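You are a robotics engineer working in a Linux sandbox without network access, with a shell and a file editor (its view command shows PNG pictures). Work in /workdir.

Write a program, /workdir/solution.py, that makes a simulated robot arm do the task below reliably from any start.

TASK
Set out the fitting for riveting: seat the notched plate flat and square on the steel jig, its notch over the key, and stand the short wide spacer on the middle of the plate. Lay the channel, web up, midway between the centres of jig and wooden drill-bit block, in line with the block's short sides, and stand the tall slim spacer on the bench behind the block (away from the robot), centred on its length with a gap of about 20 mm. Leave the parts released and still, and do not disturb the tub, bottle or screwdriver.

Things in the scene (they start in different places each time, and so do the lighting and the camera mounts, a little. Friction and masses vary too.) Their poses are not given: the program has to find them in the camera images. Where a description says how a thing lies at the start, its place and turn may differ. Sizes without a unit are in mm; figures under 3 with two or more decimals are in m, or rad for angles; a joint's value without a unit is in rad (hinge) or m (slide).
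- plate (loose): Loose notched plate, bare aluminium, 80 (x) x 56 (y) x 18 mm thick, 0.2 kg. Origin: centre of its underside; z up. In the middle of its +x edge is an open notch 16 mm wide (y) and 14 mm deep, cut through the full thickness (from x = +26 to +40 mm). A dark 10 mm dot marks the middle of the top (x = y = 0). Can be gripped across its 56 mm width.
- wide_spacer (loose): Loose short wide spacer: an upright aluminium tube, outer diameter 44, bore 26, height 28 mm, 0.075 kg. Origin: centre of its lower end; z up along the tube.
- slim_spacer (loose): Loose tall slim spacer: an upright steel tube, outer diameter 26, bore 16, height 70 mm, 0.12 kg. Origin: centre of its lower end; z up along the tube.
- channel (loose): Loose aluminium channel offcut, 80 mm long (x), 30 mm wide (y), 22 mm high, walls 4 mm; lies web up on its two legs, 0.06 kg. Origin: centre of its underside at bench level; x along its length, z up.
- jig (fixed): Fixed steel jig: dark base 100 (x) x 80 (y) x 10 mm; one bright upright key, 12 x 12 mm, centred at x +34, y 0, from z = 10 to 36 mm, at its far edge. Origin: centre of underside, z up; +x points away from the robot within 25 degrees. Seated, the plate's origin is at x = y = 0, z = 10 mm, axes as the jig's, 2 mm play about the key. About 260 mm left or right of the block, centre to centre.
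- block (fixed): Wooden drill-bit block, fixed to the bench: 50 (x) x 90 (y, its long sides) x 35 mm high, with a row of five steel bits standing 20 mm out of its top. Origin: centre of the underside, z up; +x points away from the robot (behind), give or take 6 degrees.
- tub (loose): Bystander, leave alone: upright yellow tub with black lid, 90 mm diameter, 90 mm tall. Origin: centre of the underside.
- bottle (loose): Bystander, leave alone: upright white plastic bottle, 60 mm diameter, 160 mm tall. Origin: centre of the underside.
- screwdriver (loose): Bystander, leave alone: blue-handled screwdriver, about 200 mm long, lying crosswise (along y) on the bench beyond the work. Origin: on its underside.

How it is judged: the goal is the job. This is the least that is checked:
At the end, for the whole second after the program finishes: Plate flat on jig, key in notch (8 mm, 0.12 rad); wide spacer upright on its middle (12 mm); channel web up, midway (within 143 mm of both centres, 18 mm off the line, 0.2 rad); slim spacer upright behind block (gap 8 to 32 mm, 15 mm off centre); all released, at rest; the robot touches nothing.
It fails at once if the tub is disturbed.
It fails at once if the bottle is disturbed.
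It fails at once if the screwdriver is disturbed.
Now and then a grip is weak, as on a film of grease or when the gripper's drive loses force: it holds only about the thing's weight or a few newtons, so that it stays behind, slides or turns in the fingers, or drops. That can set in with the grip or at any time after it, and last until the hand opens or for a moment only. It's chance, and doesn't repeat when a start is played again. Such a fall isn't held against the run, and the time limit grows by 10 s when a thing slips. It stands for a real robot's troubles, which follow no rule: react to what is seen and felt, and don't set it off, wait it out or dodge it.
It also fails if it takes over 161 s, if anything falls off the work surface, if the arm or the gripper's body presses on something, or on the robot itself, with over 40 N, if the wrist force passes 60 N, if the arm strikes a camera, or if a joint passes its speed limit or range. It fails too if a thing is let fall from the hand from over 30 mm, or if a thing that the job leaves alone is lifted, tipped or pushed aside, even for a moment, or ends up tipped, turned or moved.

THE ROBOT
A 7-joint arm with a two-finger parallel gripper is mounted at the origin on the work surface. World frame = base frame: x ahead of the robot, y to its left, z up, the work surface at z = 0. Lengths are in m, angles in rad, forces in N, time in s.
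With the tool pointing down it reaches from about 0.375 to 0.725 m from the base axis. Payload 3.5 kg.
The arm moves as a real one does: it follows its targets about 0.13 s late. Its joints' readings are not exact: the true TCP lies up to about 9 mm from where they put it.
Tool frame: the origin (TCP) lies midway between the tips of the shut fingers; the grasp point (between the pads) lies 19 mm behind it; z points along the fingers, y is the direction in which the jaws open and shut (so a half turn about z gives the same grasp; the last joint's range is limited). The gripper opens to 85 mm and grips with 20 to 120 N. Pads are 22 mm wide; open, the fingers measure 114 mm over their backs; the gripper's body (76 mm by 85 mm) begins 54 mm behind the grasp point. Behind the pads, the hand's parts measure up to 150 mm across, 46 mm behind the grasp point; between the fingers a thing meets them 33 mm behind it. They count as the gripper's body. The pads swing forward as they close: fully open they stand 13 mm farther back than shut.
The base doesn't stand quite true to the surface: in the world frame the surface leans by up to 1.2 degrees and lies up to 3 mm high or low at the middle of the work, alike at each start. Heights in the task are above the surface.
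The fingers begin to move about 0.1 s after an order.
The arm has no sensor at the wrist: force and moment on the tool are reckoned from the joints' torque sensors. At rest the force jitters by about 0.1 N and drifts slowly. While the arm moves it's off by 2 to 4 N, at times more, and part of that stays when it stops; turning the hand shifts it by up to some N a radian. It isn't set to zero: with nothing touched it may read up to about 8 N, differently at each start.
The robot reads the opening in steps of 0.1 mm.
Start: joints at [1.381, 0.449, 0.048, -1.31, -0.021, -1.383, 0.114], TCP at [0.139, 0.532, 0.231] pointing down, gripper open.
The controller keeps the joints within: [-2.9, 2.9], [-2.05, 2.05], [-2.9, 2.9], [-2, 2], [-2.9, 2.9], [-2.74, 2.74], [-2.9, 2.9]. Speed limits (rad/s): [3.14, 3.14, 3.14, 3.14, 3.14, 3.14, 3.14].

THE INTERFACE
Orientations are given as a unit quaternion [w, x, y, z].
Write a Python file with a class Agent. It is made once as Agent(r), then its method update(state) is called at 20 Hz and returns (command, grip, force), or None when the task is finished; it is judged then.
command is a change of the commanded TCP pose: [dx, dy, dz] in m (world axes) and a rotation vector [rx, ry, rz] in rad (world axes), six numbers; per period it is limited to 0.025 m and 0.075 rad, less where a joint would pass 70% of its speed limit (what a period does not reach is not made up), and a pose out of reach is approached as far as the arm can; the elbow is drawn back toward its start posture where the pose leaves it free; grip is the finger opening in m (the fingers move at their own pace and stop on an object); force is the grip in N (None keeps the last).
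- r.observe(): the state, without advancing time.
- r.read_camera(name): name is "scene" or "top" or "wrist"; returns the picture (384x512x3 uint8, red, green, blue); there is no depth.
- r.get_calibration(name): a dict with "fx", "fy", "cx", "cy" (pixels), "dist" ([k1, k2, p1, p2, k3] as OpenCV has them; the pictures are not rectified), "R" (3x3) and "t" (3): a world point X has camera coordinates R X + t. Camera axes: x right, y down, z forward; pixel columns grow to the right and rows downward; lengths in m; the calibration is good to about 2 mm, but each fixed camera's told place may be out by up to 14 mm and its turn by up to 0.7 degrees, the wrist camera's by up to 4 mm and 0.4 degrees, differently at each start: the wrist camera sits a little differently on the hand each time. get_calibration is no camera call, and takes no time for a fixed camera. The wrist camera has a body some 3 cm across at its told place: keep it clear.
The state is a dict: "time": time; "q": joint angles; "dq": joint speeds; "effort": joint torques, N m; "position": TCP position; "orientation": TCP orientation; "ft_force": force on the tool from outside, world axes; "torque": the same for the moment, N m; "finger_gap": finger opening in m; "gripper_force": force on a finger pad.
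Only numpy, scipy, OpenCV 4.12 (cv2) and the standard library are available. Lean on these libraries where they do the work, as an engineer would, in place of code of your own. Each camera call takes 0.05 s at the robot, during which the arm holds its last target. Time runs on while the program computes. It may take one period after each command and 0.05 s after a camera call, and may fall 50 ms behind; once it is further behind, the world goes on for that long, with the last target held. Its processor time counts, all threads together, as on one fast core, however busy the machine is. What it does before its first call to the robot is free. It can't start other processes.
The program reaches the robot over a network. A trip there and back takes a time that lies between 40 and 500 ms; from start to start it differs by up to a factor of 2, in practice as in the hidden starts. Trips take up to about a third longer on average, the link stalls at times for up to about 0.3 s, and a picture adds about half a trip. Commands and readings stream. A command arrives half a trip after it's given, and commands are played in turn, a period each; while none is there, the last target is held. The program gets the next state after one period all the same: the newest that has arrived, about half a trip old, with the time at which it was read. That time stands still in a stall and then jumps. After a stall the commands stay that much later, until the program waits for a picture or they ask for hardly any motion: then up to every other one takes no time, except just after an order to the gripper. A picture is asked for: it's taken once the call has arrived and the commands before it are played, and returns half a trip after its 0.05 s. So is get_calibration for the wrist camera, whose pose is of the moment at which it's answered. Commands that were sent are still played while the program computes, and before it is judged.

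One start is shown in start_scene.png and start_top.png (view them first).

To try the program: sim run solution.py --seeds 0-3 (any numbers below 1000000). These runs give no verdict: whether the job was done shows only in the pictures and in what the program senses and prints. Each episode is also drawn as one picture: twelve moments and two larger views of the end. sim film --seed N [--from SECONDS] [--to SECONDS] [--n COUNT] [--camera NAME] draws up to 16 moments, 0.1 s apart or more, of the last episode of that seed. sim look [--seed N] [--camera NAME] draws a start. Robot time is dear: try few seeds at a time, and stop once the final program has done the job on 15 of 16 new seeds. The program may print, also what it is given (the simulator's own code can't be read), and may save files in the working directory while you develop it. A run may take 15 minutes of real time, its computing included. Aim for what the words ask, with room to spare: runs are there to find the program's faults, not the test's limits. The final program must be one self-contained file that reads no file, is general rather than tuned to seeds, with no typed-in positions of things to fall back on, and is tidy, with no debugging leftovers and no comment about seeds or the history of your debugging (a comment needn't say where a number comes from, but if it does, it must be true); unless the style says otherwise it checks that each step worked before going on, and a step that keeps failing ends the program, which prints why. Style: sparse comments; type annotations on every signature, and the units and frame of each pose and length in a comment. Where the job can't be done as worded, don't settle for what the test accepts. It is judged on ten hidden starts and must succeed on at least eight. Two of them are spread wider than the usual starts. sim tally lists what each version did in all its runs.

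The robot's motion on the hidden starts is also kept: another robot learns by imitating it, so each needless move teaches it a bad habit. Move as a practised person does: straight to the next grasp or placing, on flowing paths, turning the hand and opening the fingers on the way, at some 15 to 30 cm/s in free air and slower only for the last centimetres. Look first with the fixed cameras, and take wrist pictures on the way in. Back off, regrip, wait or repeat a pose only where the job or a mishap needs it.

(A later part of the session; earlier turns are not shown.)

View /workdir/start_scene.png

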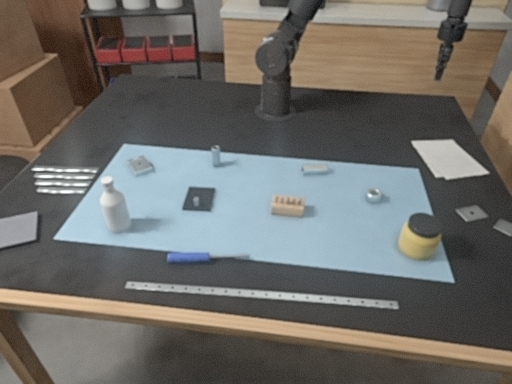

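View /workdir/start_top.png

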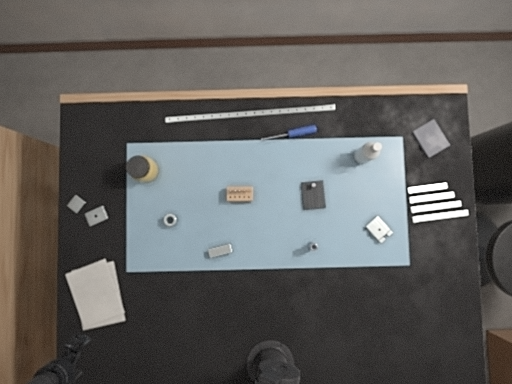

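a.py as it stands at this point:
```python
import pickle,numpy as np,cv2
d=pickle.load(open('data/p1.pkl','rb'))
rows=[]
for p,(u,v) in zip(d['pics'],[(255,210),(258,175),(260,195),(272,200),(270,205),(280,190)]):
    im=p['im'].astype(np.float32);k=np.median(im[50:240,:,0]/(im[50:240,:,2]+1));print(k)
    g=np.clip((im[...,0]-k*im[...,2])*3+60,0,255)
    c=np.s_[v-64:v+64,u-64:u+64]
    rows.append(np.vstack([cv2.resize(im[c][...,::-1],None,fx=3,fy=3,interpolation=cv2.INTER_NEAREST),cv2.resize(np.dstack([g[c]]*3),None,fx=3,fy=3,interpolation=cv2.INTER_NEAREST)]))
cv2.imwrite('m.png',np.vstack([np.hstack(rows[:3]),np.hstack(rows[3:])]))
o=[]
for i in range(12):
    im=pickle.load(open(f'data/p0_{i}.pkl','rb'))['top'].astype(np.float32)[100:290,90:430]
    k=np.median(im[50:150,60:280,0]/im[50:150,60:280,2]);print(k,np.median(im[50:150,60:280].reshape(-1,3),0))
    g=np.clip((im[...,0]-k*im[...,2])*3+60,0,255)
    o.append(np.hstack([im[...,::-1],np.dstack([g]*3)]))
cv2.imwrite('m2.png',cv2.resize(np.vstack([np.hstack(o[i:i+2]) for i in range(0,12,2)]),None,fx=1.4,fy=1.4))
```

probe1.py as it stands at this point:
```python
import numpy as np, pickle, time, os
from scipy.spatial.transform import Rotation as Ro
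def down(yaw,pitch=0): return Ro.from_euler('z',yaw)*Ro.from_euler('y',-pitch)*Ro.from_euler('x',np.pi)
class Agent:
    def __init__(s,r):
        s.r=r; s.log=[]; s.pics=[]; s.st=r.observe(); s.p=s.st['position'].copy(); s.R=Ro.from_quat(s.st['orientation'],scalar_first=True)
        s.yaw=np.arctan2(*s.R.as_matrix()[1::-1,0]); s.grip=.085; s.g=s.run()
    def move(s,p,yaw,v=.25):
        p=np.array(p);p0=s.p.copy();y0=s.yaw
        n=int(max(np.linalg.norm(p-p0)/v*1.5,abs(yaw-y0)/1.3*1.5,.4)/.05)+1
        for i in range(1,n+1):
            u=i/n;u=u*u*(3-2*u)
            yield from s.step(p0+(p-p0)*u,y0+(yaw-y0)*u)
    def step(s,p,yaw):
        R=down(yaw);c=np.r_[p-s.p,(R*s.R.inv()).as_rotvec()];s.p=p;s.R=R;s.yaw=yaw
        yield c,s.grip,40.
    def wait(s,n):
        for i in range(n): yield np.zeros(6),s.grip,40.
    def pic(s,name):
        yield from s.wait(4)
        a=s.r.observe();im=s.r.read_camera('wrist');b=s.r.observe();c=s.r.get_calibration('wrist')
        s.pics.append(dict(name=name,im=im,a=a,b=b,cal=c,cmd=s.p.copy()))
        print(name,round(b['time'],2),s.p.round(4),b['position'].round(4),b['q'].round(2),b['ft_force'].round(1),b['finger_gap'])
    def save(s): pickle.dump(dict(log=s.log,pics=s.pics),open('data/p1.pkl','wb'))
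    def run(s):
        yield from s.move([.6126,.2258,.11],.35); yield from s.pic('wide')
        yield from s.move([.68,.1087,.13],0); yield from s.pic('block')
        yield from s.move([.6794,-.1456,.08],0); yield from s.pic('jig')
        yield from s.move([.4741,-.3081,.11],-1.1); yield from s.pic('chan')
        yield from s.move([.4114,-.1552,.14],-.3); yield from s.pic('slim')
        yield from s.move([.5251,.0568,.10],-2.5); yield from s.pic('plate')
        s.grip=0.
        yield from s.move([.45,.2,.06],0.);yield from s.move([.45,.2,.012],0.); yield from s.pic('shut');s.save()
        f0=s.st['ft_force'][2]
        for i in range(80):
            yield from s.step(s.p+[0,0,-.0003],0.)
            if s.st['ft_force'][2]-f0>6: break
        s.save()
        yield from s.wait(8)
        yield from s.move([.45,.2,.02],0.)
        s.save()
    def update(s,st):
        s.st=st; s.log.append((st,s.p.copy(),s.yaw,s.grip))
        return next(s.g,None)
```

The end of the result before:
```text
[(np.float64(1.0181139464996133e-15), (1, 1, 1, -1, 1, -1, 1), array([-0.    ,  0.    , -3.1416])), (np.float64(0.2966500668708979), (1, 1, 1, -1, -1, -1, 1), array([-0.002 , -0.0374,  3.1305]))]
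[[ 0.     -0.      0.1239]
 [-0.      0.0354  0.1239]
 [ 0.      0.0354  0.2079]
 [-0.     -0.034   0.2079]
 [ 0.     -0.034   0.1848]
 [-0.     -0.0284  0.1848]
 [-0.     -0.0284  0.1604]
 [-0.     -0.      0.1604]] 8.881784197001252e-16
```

```bash
cd /workdir; cat > part1.py <<'E'
"""Sets out plate, spacers and channel for riveting.

Lengths are in m, angles in rad, forces in N, times in s. A pose is [x, y, z, yaw, pitch, roll]
(intrinsic z-y-x angles), in the world frame unless a comment says otherwise. The hand frame has
its origin at the TCP, x toward the wrist camera, y along the jaws and z from the tips to the wrist.
"""
from __future__ import annotations

import itertools
from dataclasses import dataclass
from typing import Any, Callable, Generator, Iterable, Sequence

import cv2
import numpy as np
from scipy.ndimage import map_coordinates
from scipy.optimize import least_squares
from scipy.spatial.transform import Rotation

Array = np.ndarray
State = dict[str, Any]
Order = tuple[Array, float, float]
Steps = Generator[Order, None, Any]

X, Y, Z, YAW, PITCH, ROLL = range(6)


class Mishap(Exception):
    """A step did not work; the message says why."""


# ---------------------------------------------------------------- poses

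def pose_of(x: float = 0.0, y: float = 0.0, z: float = 0.0, yaw: float = 0.0,
            pitch: float = 0.0, roll: float = 0.0) -> Array:
    return np.array([x, y, z, yaw, pitch, roll], float)


def wrap(angle: Any, period: float = 2 * np.pi) -> Any:
    return (angle + period / 2) % period - period / 2


def rotation(pose: Array) -> Rotation:
    return Rotation.from_euler("ZYX", pose[..., 3:])


def transform(pose: Array, points: Array) -> Array:
    """Points (n, 3) of the pose's own frame in its parent frame; several poses give (m, n, 3)."""
    return points @ np.swapaxes(rotation(pose).as_matrix(), -1, -2) + pose[..., None, :3]


def compose(outer: Array, inner: Array) -> Array:
    """The pose `inner`, given in the frame of `outer`, in the frame that `outer` is given in."""
    turn = rotation(outer)
    angles = (turn * rotation(inner)).as_euler("ZYX")
    angles[0] = outer[YAW] + wrap(angles[0] - outer[YAW])
    return np.r_[outer[:3] + turn.apply(inner[:3]), angles]


def invert(pose: Array) -> Array:
    back = rotation(pose).inv()
    return np.r_[-back.apply(pose[:3]), back.as_euler("ZYX")]


# ---------------------------------------------------------------- things

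@dataclass(frozen=True)
class Contour:
    """An outline in a thing's own frame, m. The feature's value falls along the normals."""
    feature: str
    points: Array
    normals: Array
    walled: bool = False  # the walls below it look like the face, so their foot is the outline


@dataclass(frozen=True)
class Shape:
    size: tuple[float, float, float]  # m, along own x, y, z; origin in the middle of the underside
    symmetry: float  # rad of yaw after which it looks the same; 0 if round
    contours: tuple[Contour, ...] = ()
    tips: float = 0.0  # m, height of the TCP above the underside in a grasp

    def rim(self, z: float) -> Array:
        """Points round the footprint at height z, own frame, m."""
        x, y = self.size[0] / 2, self.size[1] / 2
        return (rectangle("", x, y, z, step=0.014) if self.symmetry else circle("", x, z, 10)).points


def polygon(feature: str, corners: Sequence[tuple[float, float]], z: float, walled: bool = False,
            step: float = 0.003) -> Contour:
    """Corners run anticlockwise round a face with a high feature value; m, own frame."""
    points, normals = [], []
    for a, b in zip(np.array(corners), np.roll(corners, -1, axis=0)):
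        length = np.linalg.norm(b - a)
        count = max(2, round(length / step))
        for u in (np.arange(count) + 0.75) / (count + 0.5):
            points.append([*(a + u * (b - a)), z])
            normals.append([(b - a)[1] / length, (a - b)[0] / length, 0.0])
    return Contour(feature, np.array(points), np.array(normals), walled)


def rectangle(feature: str, x: float, y: float, z: float, centre: float = 0.0,
              walled: bool = False, step: float = 0.003) -> Contour:
    """Half sizes x and y, at height z and `centre` along x; m, own frame."""
    corners = [(centre - x, -y), (centre + x, -y), (centre + x, y), (centre - x, y)]
    return polygon(feature, corners, z, walled, step)


def circle(feature: str, radius: float, z: float, count: int) -> Contour:
    angle = np.linspace(0, 2 * np.pi, count, endpoint=False)
    normals = np.c_[np.cos(angle), np.sin(angle), np.zeros(count)]
    return Contour(feature, normals * radius + [0, 0, z], normals)


def tube(diameter: float, bore: float, height: float, tips: float) -> Shape:
    rings = circle("metal", diameter / 2, height, 32), circle("dark", bore / 2, height, 32)
    return Shape((diameter, diameter, height), 0.0, rings, tips)


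PLATE_CORNERS = [(-0.040, -0.028), (0.040, -0.028), (0.040, -0.008), (0.026, -0.008),
                 (0.026, 0.008), (0.040, 0.008), (0.040, 0.028), (-0.040, 0.028)]
SHAPES = {
    "block": Shape((0.050, 0.090, 0.055), np.pi, (rectangle("wood", 0.025, 0.045, 0.035, walled=True),)),
    "jig": Shape((0.100, 0.080, 0.010), 2 * np.pi,
                 (rectangle("dark", 0.050, 0.040, 0.010, walled=True, step=0.004),
                  rectangle("bright", 0.006, 0.006, 0.036, centre=0.034, step=0.0015))),
    "plate": Shape((0.080, 0.056, 0.018), 2 * np.pi,
                   (polygon("metal", PLATE_CORNERS, 0.018), circle("dark", 0.005, 0.018, 16)), 0.003),
    "channel": Shape((0.080, 0.030, 0.022), np.pi, (rectangle("metal", 0.040, 0.015, 0.022),), 0.005),
    "wide spacer": tube(0.044, 0.026, 0.028, 0.006),
    "slim spacer": tube(0.026, 0.016, 0.070, 0.036),
    "key": Shape((0.012, 0.012, 0.036), np.pi / 2),
    "tub": Shape((0.090, 0.090, 0.090), 0.0),
    "bottle": Shape((0.060, 0.060, 0.160), 0.0),
    "screwdriver": Shape((0.200, 0.026, 0.026), np.pi),
}
PARTS = ("plate", "wide spacer", "channel", "slim spacer")


# ---------------------------------------------------------------- vision

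EDGE_FLOOR = {"metal": 1.0, "wood": 4.0, "dark": 3.0, "bright": 3.0}  # weakest edge, levels per pixel


class View:
    """One rectified picture with its camera; `hidden` marks the pixels that are to be ignored."""

    def __init__(self, picture: Array, lens: State, turn: Array, centre: Array) -> None:
        """turn: camera axes in the world frame; centre: the camera's place, world, m."""
        matrix = np.array([[lens["fx"], 0, lens["cx"]], [0, lens["fy"], lens["cy"]], [0, 0, 1]])
        self.rgb = cv2.undistort(picture, matrix, np.asarray(lens["dist"], float))
        self.centre, self.projection = centre, matrix @ turn.T
        red, green, blue = cv2.split(self.rgb.astype(np.float32))
        self.mat = (blue > 1.08 * red) & (green > 1.05 * red) & (blue > 60)
        tint = float(np.median(red[self.mat][::7] / blue[self.mat][::7])) if self.mat.any() else 1.0
        grey = (red + green + blue) / 3
        # "metal" is zero on the mat, in its shadows and on walls that mirror it.
        self.features = {"metal": red - tint * blue, "wood": np.maximum(red - blue, 0),
                         "bright": grey, "dark": -grey}
        self.hidden = np.zeros(grey.shape, np.uint8)

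    def project(self, points: Array) -> Array:
        """World points, m, to pixels."""
        h = (points - self.centre) @ self.projection.T
        return h[..., :2] / h[..., 2:]

    def lift(self, pixels: Array, z: float) -> Array:
        """Pixels to world points at height z, m."""
        rays = np.c_[pixels, np.ones(len(pixels))] @ np.linalg.inv(self.projection).T
        return self.centre + rays * (z - self.centre[Z]) / rays[:, 2:]

    def hide(self, points: Array, margin: int) -> None:
        """Ignores the hull of these world points, m, and `margin` pixels round it."""
        hull = cv2.convexHull(self.project(points).round().astype(np.int32))
        cv2.fillConvexPoly(self.hidden, hull, 1)
        cv2.polylines(self.hidden, [hull], True, 1, 2 * margin + 1)

    def hide_thing(self, shape: Shape, pose: Array, margin: int = 4) -> None:
        self.hide(transform(pose, np.r_[shape.rim(0.0), shape.rim(shape.size[Z])]), margin)

    def outline(self, contour: Contour, pose: Array) -> tuple[Array, Array, Array]:
        """The contour's visible points (own frame, m), their pixels and their normals in the picture."""
        points = contour.points.copy()
        if contour.walled:
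            eye = rotation(pose).inv().apply(self.centre - pose[:3])
            points[np.sum((eye - points) * contour.normals, axis=1) > 0, Z] = 0.0
        along = np.cross(contour.normals, [0, 0, 1e-4])
        pixels, ahead = np.split(self.project(transform(pose, np.r_[points, points + along])), 2)
        normals = (ahead - pixels)[:, ::-1] * [1, -1]
        return points, pixels, normals / np.linalg.norm(normals, axis=1, keepdims=True)

    def search(self, shape: Shape, guesses: Iterable[Array], reach: float) -> tuple[Array, float]:
        """Slides each guessed pose up to `reach` (m) sideways; returns the best and its score, 0 to 1."""
        guesses = list(guesses)
        tops = np.array([guess[:3] + [0, 0, shape.contours[0].points[0, Z]] for guess in guesses])
        scale = float(np.linalg.norm(self.project(tops[0] + [0, 1e-3, 0]) - self.project(tops[0]))) / 1e-3
        shrink = min(1.0, 650 / scale)  # matching runs at 1.5 mm a pixel or coarser
        slide = int(reach * scale * shrink) + 1
        half = int(np.linalg.norm(shape.size) * 0.7 * scale * shrink) + 2
        fields = {c.feature: self.edge_field(c.feature, shrink) for c in shape.contours}
        best, best_score = guesses[0], 0.0
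        for guess, top in zip(guesses, tops):
            anchor = (self.project(top) + 0.5) * shrink - 0.5
            middle = anchor.round()
            shift = np.float32([[1, 0, half + slide - middle[0]], [0, 1, half + slide - middle[1]]])
            score = np.zeros((2 * slide + 1,) * 2, np.float32)
            for contour in shape.contours:
                _, pixels, normals = self.outline(contour, guess)
                cells = ((pixels + 0.5) * shrink - 0.5 - middle + half).round().astype(int).clip(0, 2 * half)
                template = np.zeros((2 * half + 1, 2 * half + 1, 2), np.float32)
                np.add.at(template, (cells[:, 1], cells[:, 0]), -normals)
                window = cv2.warpAffine(fields[contour.feature], shift, (2 * (half + slide) + 1,) * 2,
                                        flags=cv2.INTER_NEAREST)
                score += cv2.matchTemplate(window, template, cv2.TM_CCORR)
            _, peak, _, at = cv2.minMaxLoc(score / sum(len(c.points) for c in shape.contours))
            if peak > best_score:
                found = self.lift((anchor + at - slide + 0.5)[None] / shrink - 0.5, top[Z])[0]
                best, best_score = guess + pose_of(*(found - top)), peak
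        return best, best_score

    def edge_field(self, feature: str, shrink: float) -> Array:
        """The feature's gradient with its length saturating at 1, in a picture scaled by `shrink`."""
        image, hidden = (cv2.resize(a, None, fx=shrink, fy=shrink, interpolation=cv2.INTER_AREA)
                         for a in (self.features[feature], self.hidden))
        image = cv2.GaussianBlur(image, (0, 0), 0.7)
        dx, dy = (cv2.Sobel(image, cv2.CV_32F, i, 1 - i, scale=1 / 8) for i in (1, 0))
        weight = (hidden == 0) / (cv2.magnitude(dx, dy) + np.float32(1.5 * EDGE_FLOOR[feature]))
        return cv2.merge([dx * weight, dy * weight])

    def edges(self, contour: Contour, pose: Array, span: float) -> tuple[Array, Array, Array, int]:
        """Seeks the edge up to `span` pixels either side of each contour point. Returns the points
        that found one (own frame, m), the edge pixels, the normals and how many points were in view."""
        points, pixels, normals = self.outline(contour, pose)
        seen = map_coordinates(self.hidden, pixels.T[::-1], order=0, cval=1) == 0
        offsets = np.arange(-span - 1.5, span + 1.75, 0.5)
        track = pixels[:, None] + offsets[:, None] * normals[:, None]
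        side = normals[:, None, ::-1] * [1, -1]
        profile = np.mean([map_coordinates(self.features[contour.feature], (track + s * side).T[::-1],
                                           order=1, mode="nearest").T for s in (-1, 0, 1)], axis=0)
        fall, offsets = (profile[:, :-4] - profile[:, 4:]) / 2, offsets[2:-2]
        peak = 1 + np.argmax((fall * np.exp(-0.3 * (offsets / span) ** 2))[:, 1:-1], axis=1)
        before, top, after = (fall[np.arange(len(peak)), peak + i] for i in (-1, 0, 1))
        bend = np.minimum(before - 2 * top + after, -1e-6)
        where = offsets[peak] + 0.25 * np.clip((before - after) / bend, -2, 2)
        good = seen & (top > EDGE_FLOOR[contour.feature])
        return points[good], (pixels + where[:, None] * normals)[good], normals[good], int(seen.sum())

    def fit(self, shape: Shape, start: Array, spread: Array) -> tuple[Array, float]:
        """Fits the pose to the edges, with `spread` (m, rad; 0 holds) as the prior's deviations.
        Returns it and the share of the outline in view that lies on an edge."""
        free = spread > 0

        def posed(step: Array) -> Array:
            pose = start.copy()
            pose[free] += step * spread[free]
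            return pose

        def misses(step: Array) -> Array:
            return np.sum((self.project(transform(posed(step), points)) - targets) * normals, axis=1)

        step, in_view = np.zeros(free.sum()), 0
        for span in (4.0, 2.0):
            found = [self.edges(contour, posed(step), span) for contour in shape.contours]
            points, targets, normals = (np.concatenate([f[i] for f in found]) for i in range(3))
            in_view = sum(f[3] for f in found)
            if len(points) < 12:
                return start, 0.0
            step = least_squares(lambda s: np.r_[misses(s), 0.7 * s], step, loss="cauchy",
                                 f_scale=span / 3, xtol=1e-2, max_nfev=8).x
        least = 0.3 * sum(len(c.points) for c in shape.contours)
        return posed(step), float(np.sum(np.abs(misses(step)) < 1.0) / max(in_view, least))


def turned(pose: Array, yaws: Iterable[float]) -> list[Array]:
    return [pose + pose_of(yaw=yaw) for yaw in yaws]


def all_yaws(shape: Shape) -> Array:
    return np.arange(0, max(shape.symmetry, 0.1), np.pi / 20)


def largest_blob(mask: Array) -> Array:
    """The pixels (n, 2) of the mask's largest patch."""
    solid = cv2.morphologyEx(mask.astype(np.uint8), cv2.MORPH_OPEN, np.ones((3, 3), np.uint8))
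    count, labels, stats, _ = cv2.connectedComponentsWithStats(solid)
    if count < 2:
        raise Mishap("the top camera does not show the mat and the three bystanders")
    return np.argwhere(labels == 1 + np.argmax(stats[1:, cv2.CC_STAT_AREA]))[:, ::-1]


def keep_to_mat(view: View) -> Array:
    """Hides all but the mat; returns the mat's centre as a pose."""
    hull = cv2.convexHull(largest_blob(view.mat).astype(np.int32))
    view.hidden[:] = 1
    cv2.fillConvexPoly(view.hidden, hull, 0)
    return pose_of(*view.lift(np.array([cv2.minAreaRect(hull)[0]]), 0.0)[0])


def find_from_top(view: View, shape: Shape, centre: Array, yaws: Iterable[float]) -> tuple[Array, float]:
    pose, score = view.search(shape, turned(centre, yaws), 0.55)
    return view.fit(shape, pose, pose_of(0.01, 0.01, 0, 0.2 * bool(shape.symmetry)))[0], score


def standing_foot(view: View, mask: Array, radius: float) -> Array:
    """Pose of an upright cylinder (radius in m) from its patch, whose end nearest the camera is its foot."""
    outward = view.lift(largest_blob(mask), 0.0)[:, :2] - view.centre[:2]
    distance = np.linalg.norm(outward, axis=1)
    nearest = np.percentile(distance, 1)
    direction = outward[distance < nearest + radius].mean(axis=0)
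    return pose_of(*view.centre[:2] + direction / np.linalg.norm(direction) * (nearest + radius))


def survey(view: View) -> dict[str, Array]:
    """Poses of all things as the top camera has them, with the surface taken as z = 0."""
    centre = keep_to_mat(view)
    hue, saturation, value = cv2.split(cv2.cvtColor(view.rgb, cv2.COLOR_RGB2HSV))
    near = cv2.dilate(1 - view.hidden, np.ones((61, 61), np.uint8)) > 0
    yellow = near & (hue > 20) & (hue < 42) & (saturation > 60) & (value > 70)
    poses = {"tub": standing_foot(view, yellow, 0.045)}
    view.hide_thing(SHAPES["tub"], poses["tub"])

    def find(name: str, yaws: Iterable[float]) -> None:
        poses[name], score = find_from_top(view, SHAPES[name], centre, yaws)
        DEBUG(name, score)
        if score < 0.25:
            raise Mishap(f"the top camera does not show the {name}")
        view.hide_thing(SHAPES[name], poses[name], 3)

    find("block", np.linspace(-0.24, 0.24, 5))
    find("jig", np.linspace(-0.7, 0.7, 13))
    for name in ("plate", "channel", "wide spacer"):
        find(name, all_yaws(SHAPES[name]))
    white = (view.hidden == 0) & (view.features["metal"] > 10) & (value > 110)
    poses["bottle"] = standing_foot(view, white, 0.030)
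    view.hide_thing(SHAPES["bottle"], poses["bottle"])

    handle = view.lift(largest_blob(near & (hue > 105) & (hue < 130) & (saturation > 90) & (value > 60)), 0.013)
    dx, dy, x, y = cv2.fitLine(np.float32(handle[:, :2]), cv2.DIST_L2, 0, 0.01, 0.01).ravel()
    ends = turned(pose_of(x, y, 0, np.arctan2(dy, dx)), (0, np.pi))
    shafts = [view.project(transform(end, np.linspace([0.06, 0, 0.008], [0.13, 0, 0.008], 15))) for end in ends]
    ridges = cv2.dilate(cv2.morphologyEx(value, cv2.MORPH_GRADIENT, np.ones((3, 3), np.uint8)), None)
    shaft = np.argmax([map_coordinates(ridges, s.T[::-1], order=0).mean() for s in shafts])
    poses["screwdriver"] = compose(ends[shaft], pose_of(0.052))
    view.hide_thing(SHAPES["screwdriver"], poses["screwdriver"], 2)
    find("slim spacer", [0.0])
    return poses
E
cat > t1.py <<'E'
import pickle,time,glob,sys
exec(open('part1.py').read().replace('from __future__ import annotations',''))
def DEBUG(*a): print(a[0][:4],round(a[1],2),end=' ')
cv2.setNumThreads(1)
def draw(v,name,pose,im,S=1):
    sh=SHAPES[name]
    if sh.contours:
        for c in sh.contours:
            for p in v.outline(c,pose)[1]: cv2.circle(im,tuple(((p+.5)*S).astype(int)),0 if S<3 else 1,(0,0,255),-1)
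    else:
        for z in (0,sh.size[2]): cv2.polylines(im,[((v.project(transform(pose,sh.rim(z)))+.5)*S).astype(np.int32)],True,(0,255,0))
if __name__=='__main__':
  o=[]
  for i in range(12):
    d=pickle.load(open(f'data/p0_{i}.pkl','rb'));c=d['top_cal'];t=time.time()
    v=View(d['top'],c,c['R'].T,-c['R'].T@c['t']);P=survey(v);print(round(time.time()-t,2))
    im=cv2.resize(v.rgb[...,::-1],None,fx=2,fy=2,interpolation=cv2.INTER_CUBIC)
    for n,p in P.items(): draw(v,n,p,im,2)
    s=compose(P['block'],pose_of(.058));q=compose(invert(P['screwdriver']),s)
    print('   ',{n[:4]:(*p[:2].round(3).tolist(),round(float(np.hypot(*p[:2])),3)) for n,p in P.items()},'sd',q[:2].round(3),np.hypot(*(P['jig']-P['block'])[:2]).round(3))
    o.append(im[210:570,190:850])
  cv2.imwrite('m.png',np.vstack([np.hstack(o[i:i+3]) for i in range(0,12,3)]))
E
python3 t1.py
```

View /workdir/m.png

```text
bloc 0.64 jig 0.82 plat 0.8 chan 0.84 wide 0.86 slim 0.7 2.3
    {'tub': (0.757, 0.452, 0.882), 'bloc': (0.712, 0.109, 0.72), 'jig': (0.69, -0.146, 0.706), 'plat': (0.523, 0.057, 0.526), 'chan': (0.473, -0.308, 0.565), 'wide': (0.611, 0.226, 0.652), 'bott': (0.364, 0.382, 0.527), 'scre': (0.825, 0.02, 0.825), 'slim': (0.409, -0.156, 0.438)} sd [0.097 0.019] 0.256
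bloc 0.65 jig 0.78 plat 0.8 chan 0.78 wide 0.86 slim 0.7 2.28
    {'tub': (0.689, 0.407, 0.8), 'bloc': (0.567, -0.055, 0.569), 'jig': (0.547, 0.204, 0.583), 'plat': (0.501, -0.166, 0.527), 'chan': (0.45, 0.328, 0.557), 'wide': (0.344, 0.25, 0.425), 'bott': (0.669, -0.341, 0.751), 'scre': (0.812, 0.023, 0.812), 'slim': (0.397, -0.407, 0.569)} sd [-0.11   0.168] 0.259
bloc 0.63 jig 0.79 plat 0.77 chan 0.84 wide 0.82 slim 0.64 2.06
    {'tub': (0.727, 0.363, 0.812), 'bloc': (0.676, 0.026, 0.676), 'jig': (0.656, -0.232, 0.696), 'plat': (0.499, -0.113, 0.511), 'chan': (0.602, 0.298, 0.671), 'wide': (0.529, -0.24, 0.581), 'bott': (0.644, 0.457, 0.789), 'scre': (0.765, 0.02, 0.766), 'slim': (0.474, 0.014, 0.474)} sd [-0.005  0.032] 0.259
bloc 0.64 jig 0.8 plat 0.78 chan 0.79 wide 0.85 slim 0.66 2.35
    {'tub': (0.687, 0.401, 0.796), 'bloc': (0.635, -0.094, 0.642), 'jig': (0.638, 0.168, 0.659), 'plat': (0.477, 0.035, 0.478), 'chan': (0.489, -0.163, 0.516), 'wide': (0.534, 0.442, 0.693), 'bott': (0.697, -0.41, 0.809), 'scre': (0.799, -0.031, 0.799), 'slim': (0.559, -0.423, 0.701)} sd [-0.047  0.113] 0.261
bloc 0.63 jig 0.8 plat 0.81 chan 0.82 wide 0.85 slim 0.66 2.12
    {'tub': (0.724, 0.354, 0.806), 'bloc': (0.679, 0.095, 0.686), 'jig': (0.657, -0.16, 0.676), 'plat': (0.613, -0.265, 0.667), 'chan': (0.536, 0.032, 0.537), 'wide': (0.617, 0.23, 0.659), 'bott': (0.714, -0.411, 0.823), 'scre': (0.758, 0.021, 0.758), 'slim': (0.442, -0.108, 0.455)} sd [0.068 0.023] 0.256
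bloc 0.61 jig 0.79 plat 0.76 chan 0.81 wide 0.88 slim 0.64 2.28
    {'tub': (0.704, 0.379, 0.799), 'bloc': (0.628, -0.037, 0.629), 'jig': (0.649, 0.221, 0.685), 'plat': (0.592, -0.28, 0.655), 'chan': (0.517, -0.033, 0.518), 'wide': (0.591, 0.328, 0.676), 'bott': (0.441, 0.413, 0.604), 'scre': (0.798, 0.009, 0.798), 'slim': (0.482, 0.055, 0.486)} sd [-0.076  0.099] 0.259
bloc 0.6 jig 0.81 plat 0.77 chan 0.78 wide 0.83 slim 0.7 2.36
    {'tub': (0.712, 0.359, 0.798), 'bloc': (0.675, 0.148, 0.691), 'jig': (0.681, -0.109, 0.689), 'plat': (0.538, -0.015, 0.538), 'chan': (0.49, 0.271, 0.56), 'wide': (0.524, -0.183, 0.555), 'bott': (0.727, -0.402, 0.831), 'scre': (0.831, 0.018, 0.831), 'slim': (0.455, -0.371, 0.587)} sd [0.136 0.085] 0.257
bloc 0.62 jig 0.76 plat 0.76 chan 0.79 wide 0.86 slim 0.7 2.32
    {'tub': (0.647, 0.421, 0.772), 'bloc': (0.556, -0.03, 0.557), 'jig': (0.571, 0.224, 0.614), 'plat': (0.458, 0.42, 0.621), 'chan': (0.428, -0.038, 0.43), 'wide': (0.414, 0.16, 0.443), 'bott': (0.715, -0.422, 0.83), 'scre': (0.82, -0.002, 0.82), 'slim': (0.519, -0.426, 0.671)} sd [-0.028  0.207] 0.255
bloc 0.63 jig 0.81 plat 0.8 chan 0.83 wide 0.85 slim 0.69 2.17
    {'tub': (0.776, 0.521, 0.935), 'bloc': (0.682, 0.173, 0.704), 'jig': (0.703, -0.089, 0.708), 'plat': (0.424, 0.024, 0.424), 'chan': (0.41, -0.446, 0.606), 'wide': (0.456, -0.098, 0.467), 'bott': (0.78, -0.408, 0.88), 'scre': (0.824, -0.054, 0.826), 'slim': (0.555, 0.283, 0.623)} sd [0.229 0.082] 0.263
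bloc 0.62 jig 0.82 plat 0.77 chan 0.82 wide 0.85 slim 0.71 2.06
    {'tub': (0.748, 0.396, 0.846), 'bloc': (0.705, -0.101, 0.712), 'jig': (0.686, 0.154, 0.703), 'plat': (0.471, 0.051, 0.473), 'chan': (0.557, 0.28, 0.623), 'wide': (0.597, -0.269, 0.654), 'bott': (0.785, -0.418, 0.889), 'scre': (0.817, -0.038, 0.818), 'slim': (0.519, -0.022, 0.52)} sd [-0.07   0.046] 0.255
bloc 0.62 jig 0.81 plat 0.78 chan 0.81 wide 0.84 slim 0.69 2.12
    {'tub': (0.725, 0.447, 0.851), 'bloc': (0.689, 0.134, 0.702), 'jig': (0.669, -0.127, 0.681), 'plat': (0.483, 0.341, 0.591), 'chan': (0.374, 0.22, 0.434), 'wide': (0.409, -0.169, 0.442), 'bott': (0.724, -0.341, 0.8), 'scre': (0.785, -0.121, 0.794), 'slim': (0.455, -0.271, 0.529)} sd [-0.251 -0.031] 0.262
bloc 0.66 jig 0.81 plat 0.79 chan 0.81 wide 0.83 slim 0.72 2.12
    {'tub': (0.751, 0.399, 0.85), 'bloc': (0.662, 0.178, 0.685), 'jig': (0.631, -0.076, 0.636), 'plat': (0.449, -0.204, 0.493), 'chan': (0.455, 0.048, 0.457), 'wide': (0.453, -0.433, 0.626), 'bott': (0.708, -0.438, 0.833), 'scre': (0.784, -0.007, 0.784), 'slim': (0.553, 0.387, 0.675)} sd [0.187 0.034] 0.255
```

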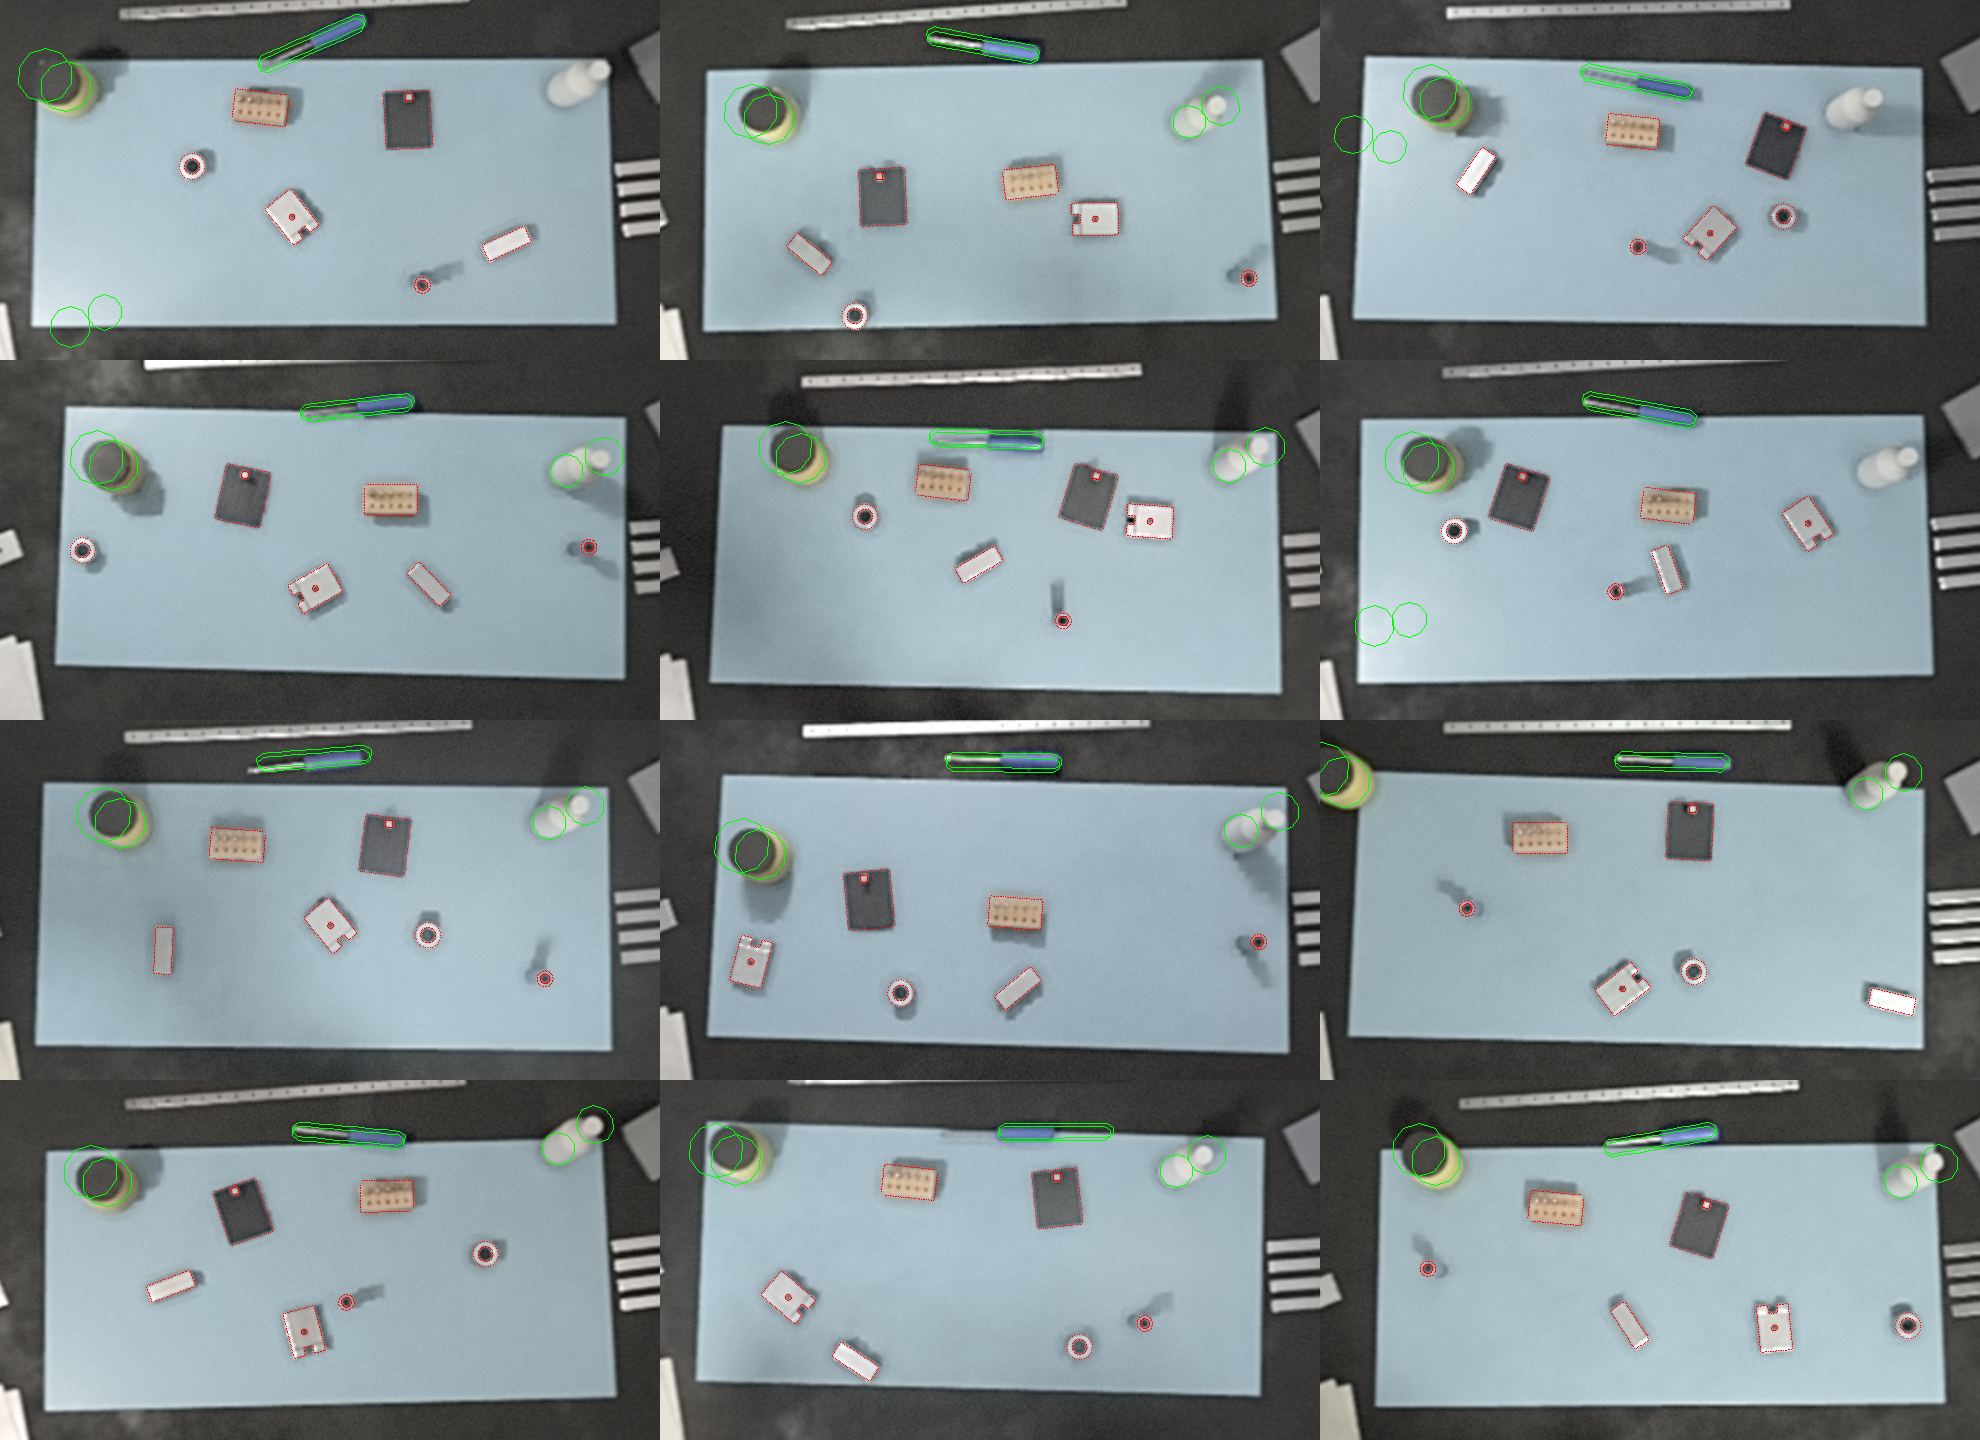

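```bash
cd /workdir; cat > t2.py <<'E'
exec(open('t1.py').read().split("if __name__")[0])
np.set_printoptions(precision=4,suppress=True,linewidth=170)
d=pickle.load(open('data/p0_0.pkl','rb'));c=d['top_cal']
P=survey(View(d['top'],c,c['R'].T,-c['R'].T@c['t']));print()
d=pickle.load(open('data/p1.pkl','rb'));o=[]
for p,n in zip(d['pics'],['wide spacer','block','jig','channel','slim spacer','plate']):
    c=p['cal'];t=time.time();v=View(p['im'],c,c['R'].T,-c['R'].T@c['t']);sh=SHAPES[n];t1=time.time()
    q,s=v.search(sh,turned(P[n],[-.06,0,.06] if sh.symmetry else [0]),.035);t2=time.time()
    f,k=v.fit(sh,q,pose_of(.005,.005,.01,.1*bool(sh.symmetry)));t3=time.time()
    print(n,P[n][:4],q[:4],round(s,2),f[:4],round(k,2),np.diff([t,t1,t2,t3]))
    im=cv2.resize(v.rgb[...,::-1],None,fx=4,fy=4,interpolation=cv2.INTER_CUBIC);draw(v,n,f,im,4)
    u,w=(v.project(f[:3]+[0,0,sh.size[2]*.7])*4).astype(int);o.append(im[w-280:w+280,u-280:u+280])
    if n=='block':
        g=np.stack(np.meshgrid(np.arange(.16,-.12,-.00025),np.arange(.90,.68,-.00025)),-1)
        px=v.project(np.dstack([g[...,1],g[...,0],np.full(g.shape[:2],.010)])).astype(np.float32)
        cv2.imwrite('m2.png',cv2.remap(v.rgb[...,::-1],px,None,cv2.INTER_CUBIC))
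cv2.imwrite('m.png',np.vstack([np.hstack(o[i:i+3]) for i in (0,3)]))
E
python3 t2.py
```

View /workdir/m.png

View /workdir/m2.png

```text
bloc 0.64 jig 0.82 plat 0.8 chan 0.84 wide 0.86 slim 0.7 
wide spacer [0.6114 0.2262 0.     0.    ] [0.6002 0.2335 0.     0.    ] 0.83 [ 0.5951  0.2304 -0.0148  0.    ] 0.66 [0.0067 0.0075 0.0066]
block [ 0.712   0.1092 -0.     -0.1349] [ 0.7011  0.1199 -0.     -0.0749] 0.47 [ 0.6975  0.1195 -0.0123 -0.0878] 0.89 [0.0055 0.0107 0.0086]
jig [ 0.6904 -0.1461  0.      0.0336] [ 0.6855 -0.1384  0.      0.0936] 0.71 [ 0.6837 -0.1387 -0.0045  0.0484] 0.89 [0.0046 0.0212 0.0096]
channel [ 0.4734 -0.3078  0.      1.9834] [ 0.4725 -0.303   0.      1.9834] 0.85 [ 0.4726 -0.3029 -0.001   1.9992] 1.0 [0.0041 0.0089 0.0058]
slim spacer [ 0.4094 -0.1556  0.      0.    ] [ 0.4051 -0.1528  0.      0.    ] 0.8 [ 0.3991 -0.1517 -0.0179  0.    ] 0.59 [0.0037 0.0061 0.0053]
plate [0.5232 0.0574 0.     3.806 ] [0.5185 0.0613 0.     3.806 ] 0.84 [ 0.5185  0.063  -0.0075  3.8109] 1.0 [0.0049 0.0211 0.0104]
```

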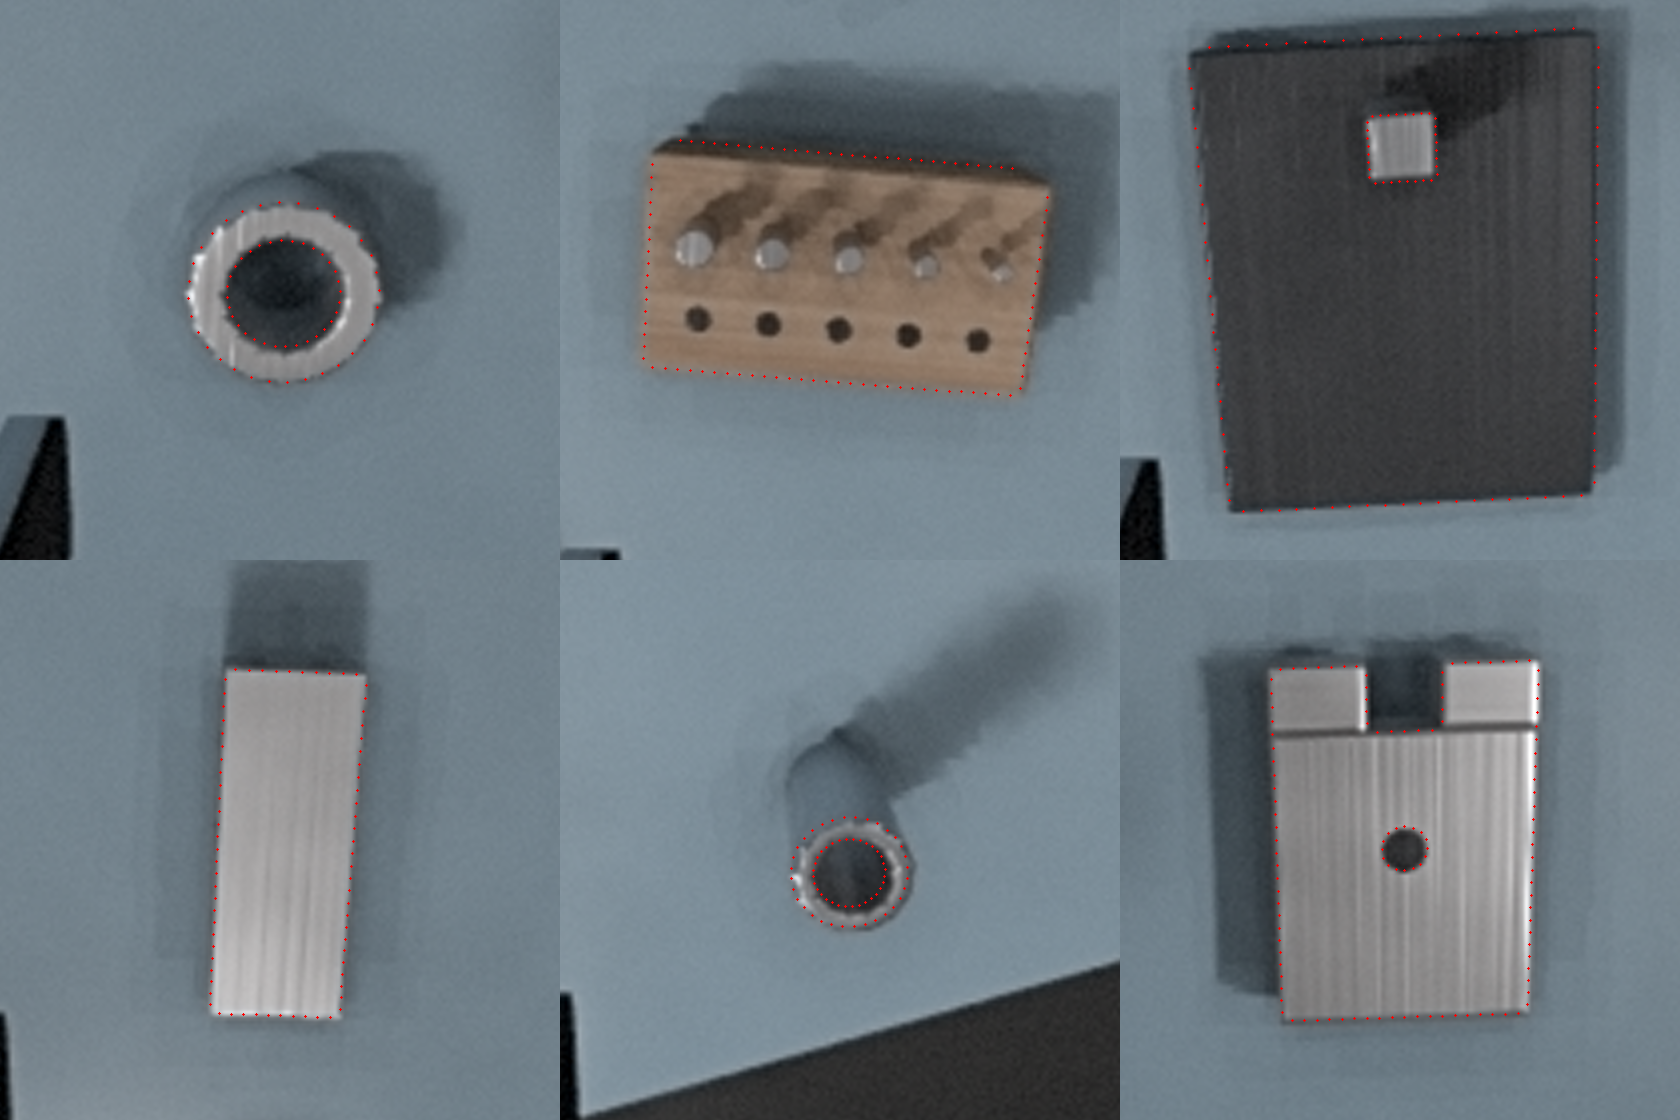

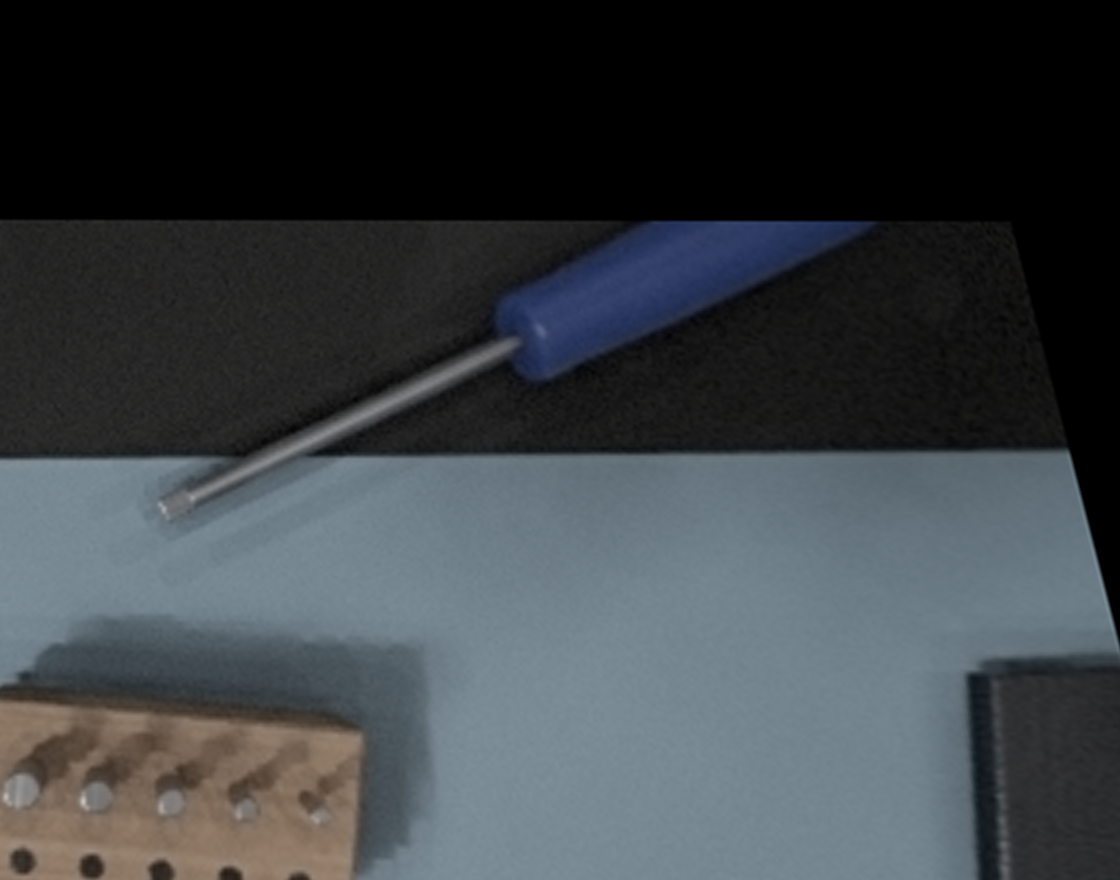

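```bash
cd /workdir; python3 - <<'E'
s=open('probe1.py').read()
a=s.index("    def run(s)");b=s.index("    def update")
s=s[:a]+'''    def run(s):
        s.grip=0.
        for x,y in [(.40,.38),(.58,.38),(.72,-.02),(.60,-.30),(.38,-.42),(.44,-.03),(.375,.06)]:
            yaw=np.arctan2(y,x)*.5
            yield from s.move([s.p[0],s.p[1],max(s.p[2],.09)],s.yaw)
            yield from s.move([x,y,.09],yaw);yield from s.move([x,y,.008],yaw);yield from s.wait(9)
            print('at',s.p,s.st['position'].round(4),s.st['q'].round(2))
            if x<.378: break
            off=s.st['position']-s.p
            f0=s.st['ft_force'][2];t0=s.st['time']
            for i in range(120):
                z=max(s.p[2]-.0005,s.st['position'][2]-off[2]-.0025)
                yield from s.step(np.r_[s.p[:2],z],yaw)
                if s.st['ft_force'][2]-f0>5: break
            z=s.st['position'].copy();t=s.st['time'];fs=[]
            yield from s.step(np.r_[s.p[:2],z[2]-off[2]],yaw)
            for i in range(8):
                yield from s.wait(1);fs.append(round(s.st['ft_force'][2]-f0))
            print('touch',z.round(4),round(t-t0,2),fs)
'''+s[b:]
open('probe2.py','w').write(s)
E
sim run probe2.py --seeds 0-0
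```

```text
seed 0: stopped at 34.52 s: the force at the wrist passed 60 N (34.52 s)
  peaks (forces smoothed over 0.04 s; joint_speed as a share of its limit): {'wrist_N': 60.54, 'joint_speed': 0.26}
  printed:
    at [0.4   0.38  0.008] [0.4032 0.381  0.0108] [ 0.93  0.72 -0.11 -1.54  0.08 -0.88  0.42]
    touch [ 0.4035  0.38   -0.0036] 2.15 [15, 20, 24, 27, 26, 24, 23, 23]
    at [0.58  0.38  0.008] [0.5834 0.3806 0.0114] [ 0.62  0.98  0.09 -0.98 -0.09 -1.18  0.41]
    touch [ 0.5835  0.38   -0.0048] 1.96 [15, 18, 20, 22, 22, 23, 22, 22]
    at [ 0.72  -0.02   0.008] [ 0.7239 -0.0198  0.0111] [-0.    1.05  0.14 -0.83 -0.13 -1.25  0.12]
    touch [ 0.7235 -0.02   -0.0043] 2.09 [10, 13, 15, 16, 16, 16, 16, 16]
    at [ 0.6   -0.3    0.008] [ 0.6042 -0.2999  0.0116] [-0.42  0.92  0.09 -1.1  -0.08 -1.11 -0.1 ]
    touch [ 0.6035 -0.3001 -0.0024] 1.7 [12, 15, 18, 20, 20, 21, 21, 21]
    at [ 0.38  -0.42   0.008] [ 0.3831 -0.42    0.0151] [-0.73  0.71 -0.01 -1.52  0.   -0.9  -0.32]
    touch [ 3.835e-01 -4.201e-01 -4.000e-04] 1.6 [14, 20, 24, 28, 32, 36, 39, 42]
    at [ 0.44  -0.03   0.008] [ 0.4435 -0.031   0.0161] [ 0.03  0.48  0.03 -1.94 -0.03 -0.72  0.12]
seed 0 drawn, picture: /workdir/pics/film_15_0.png
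1 run
```

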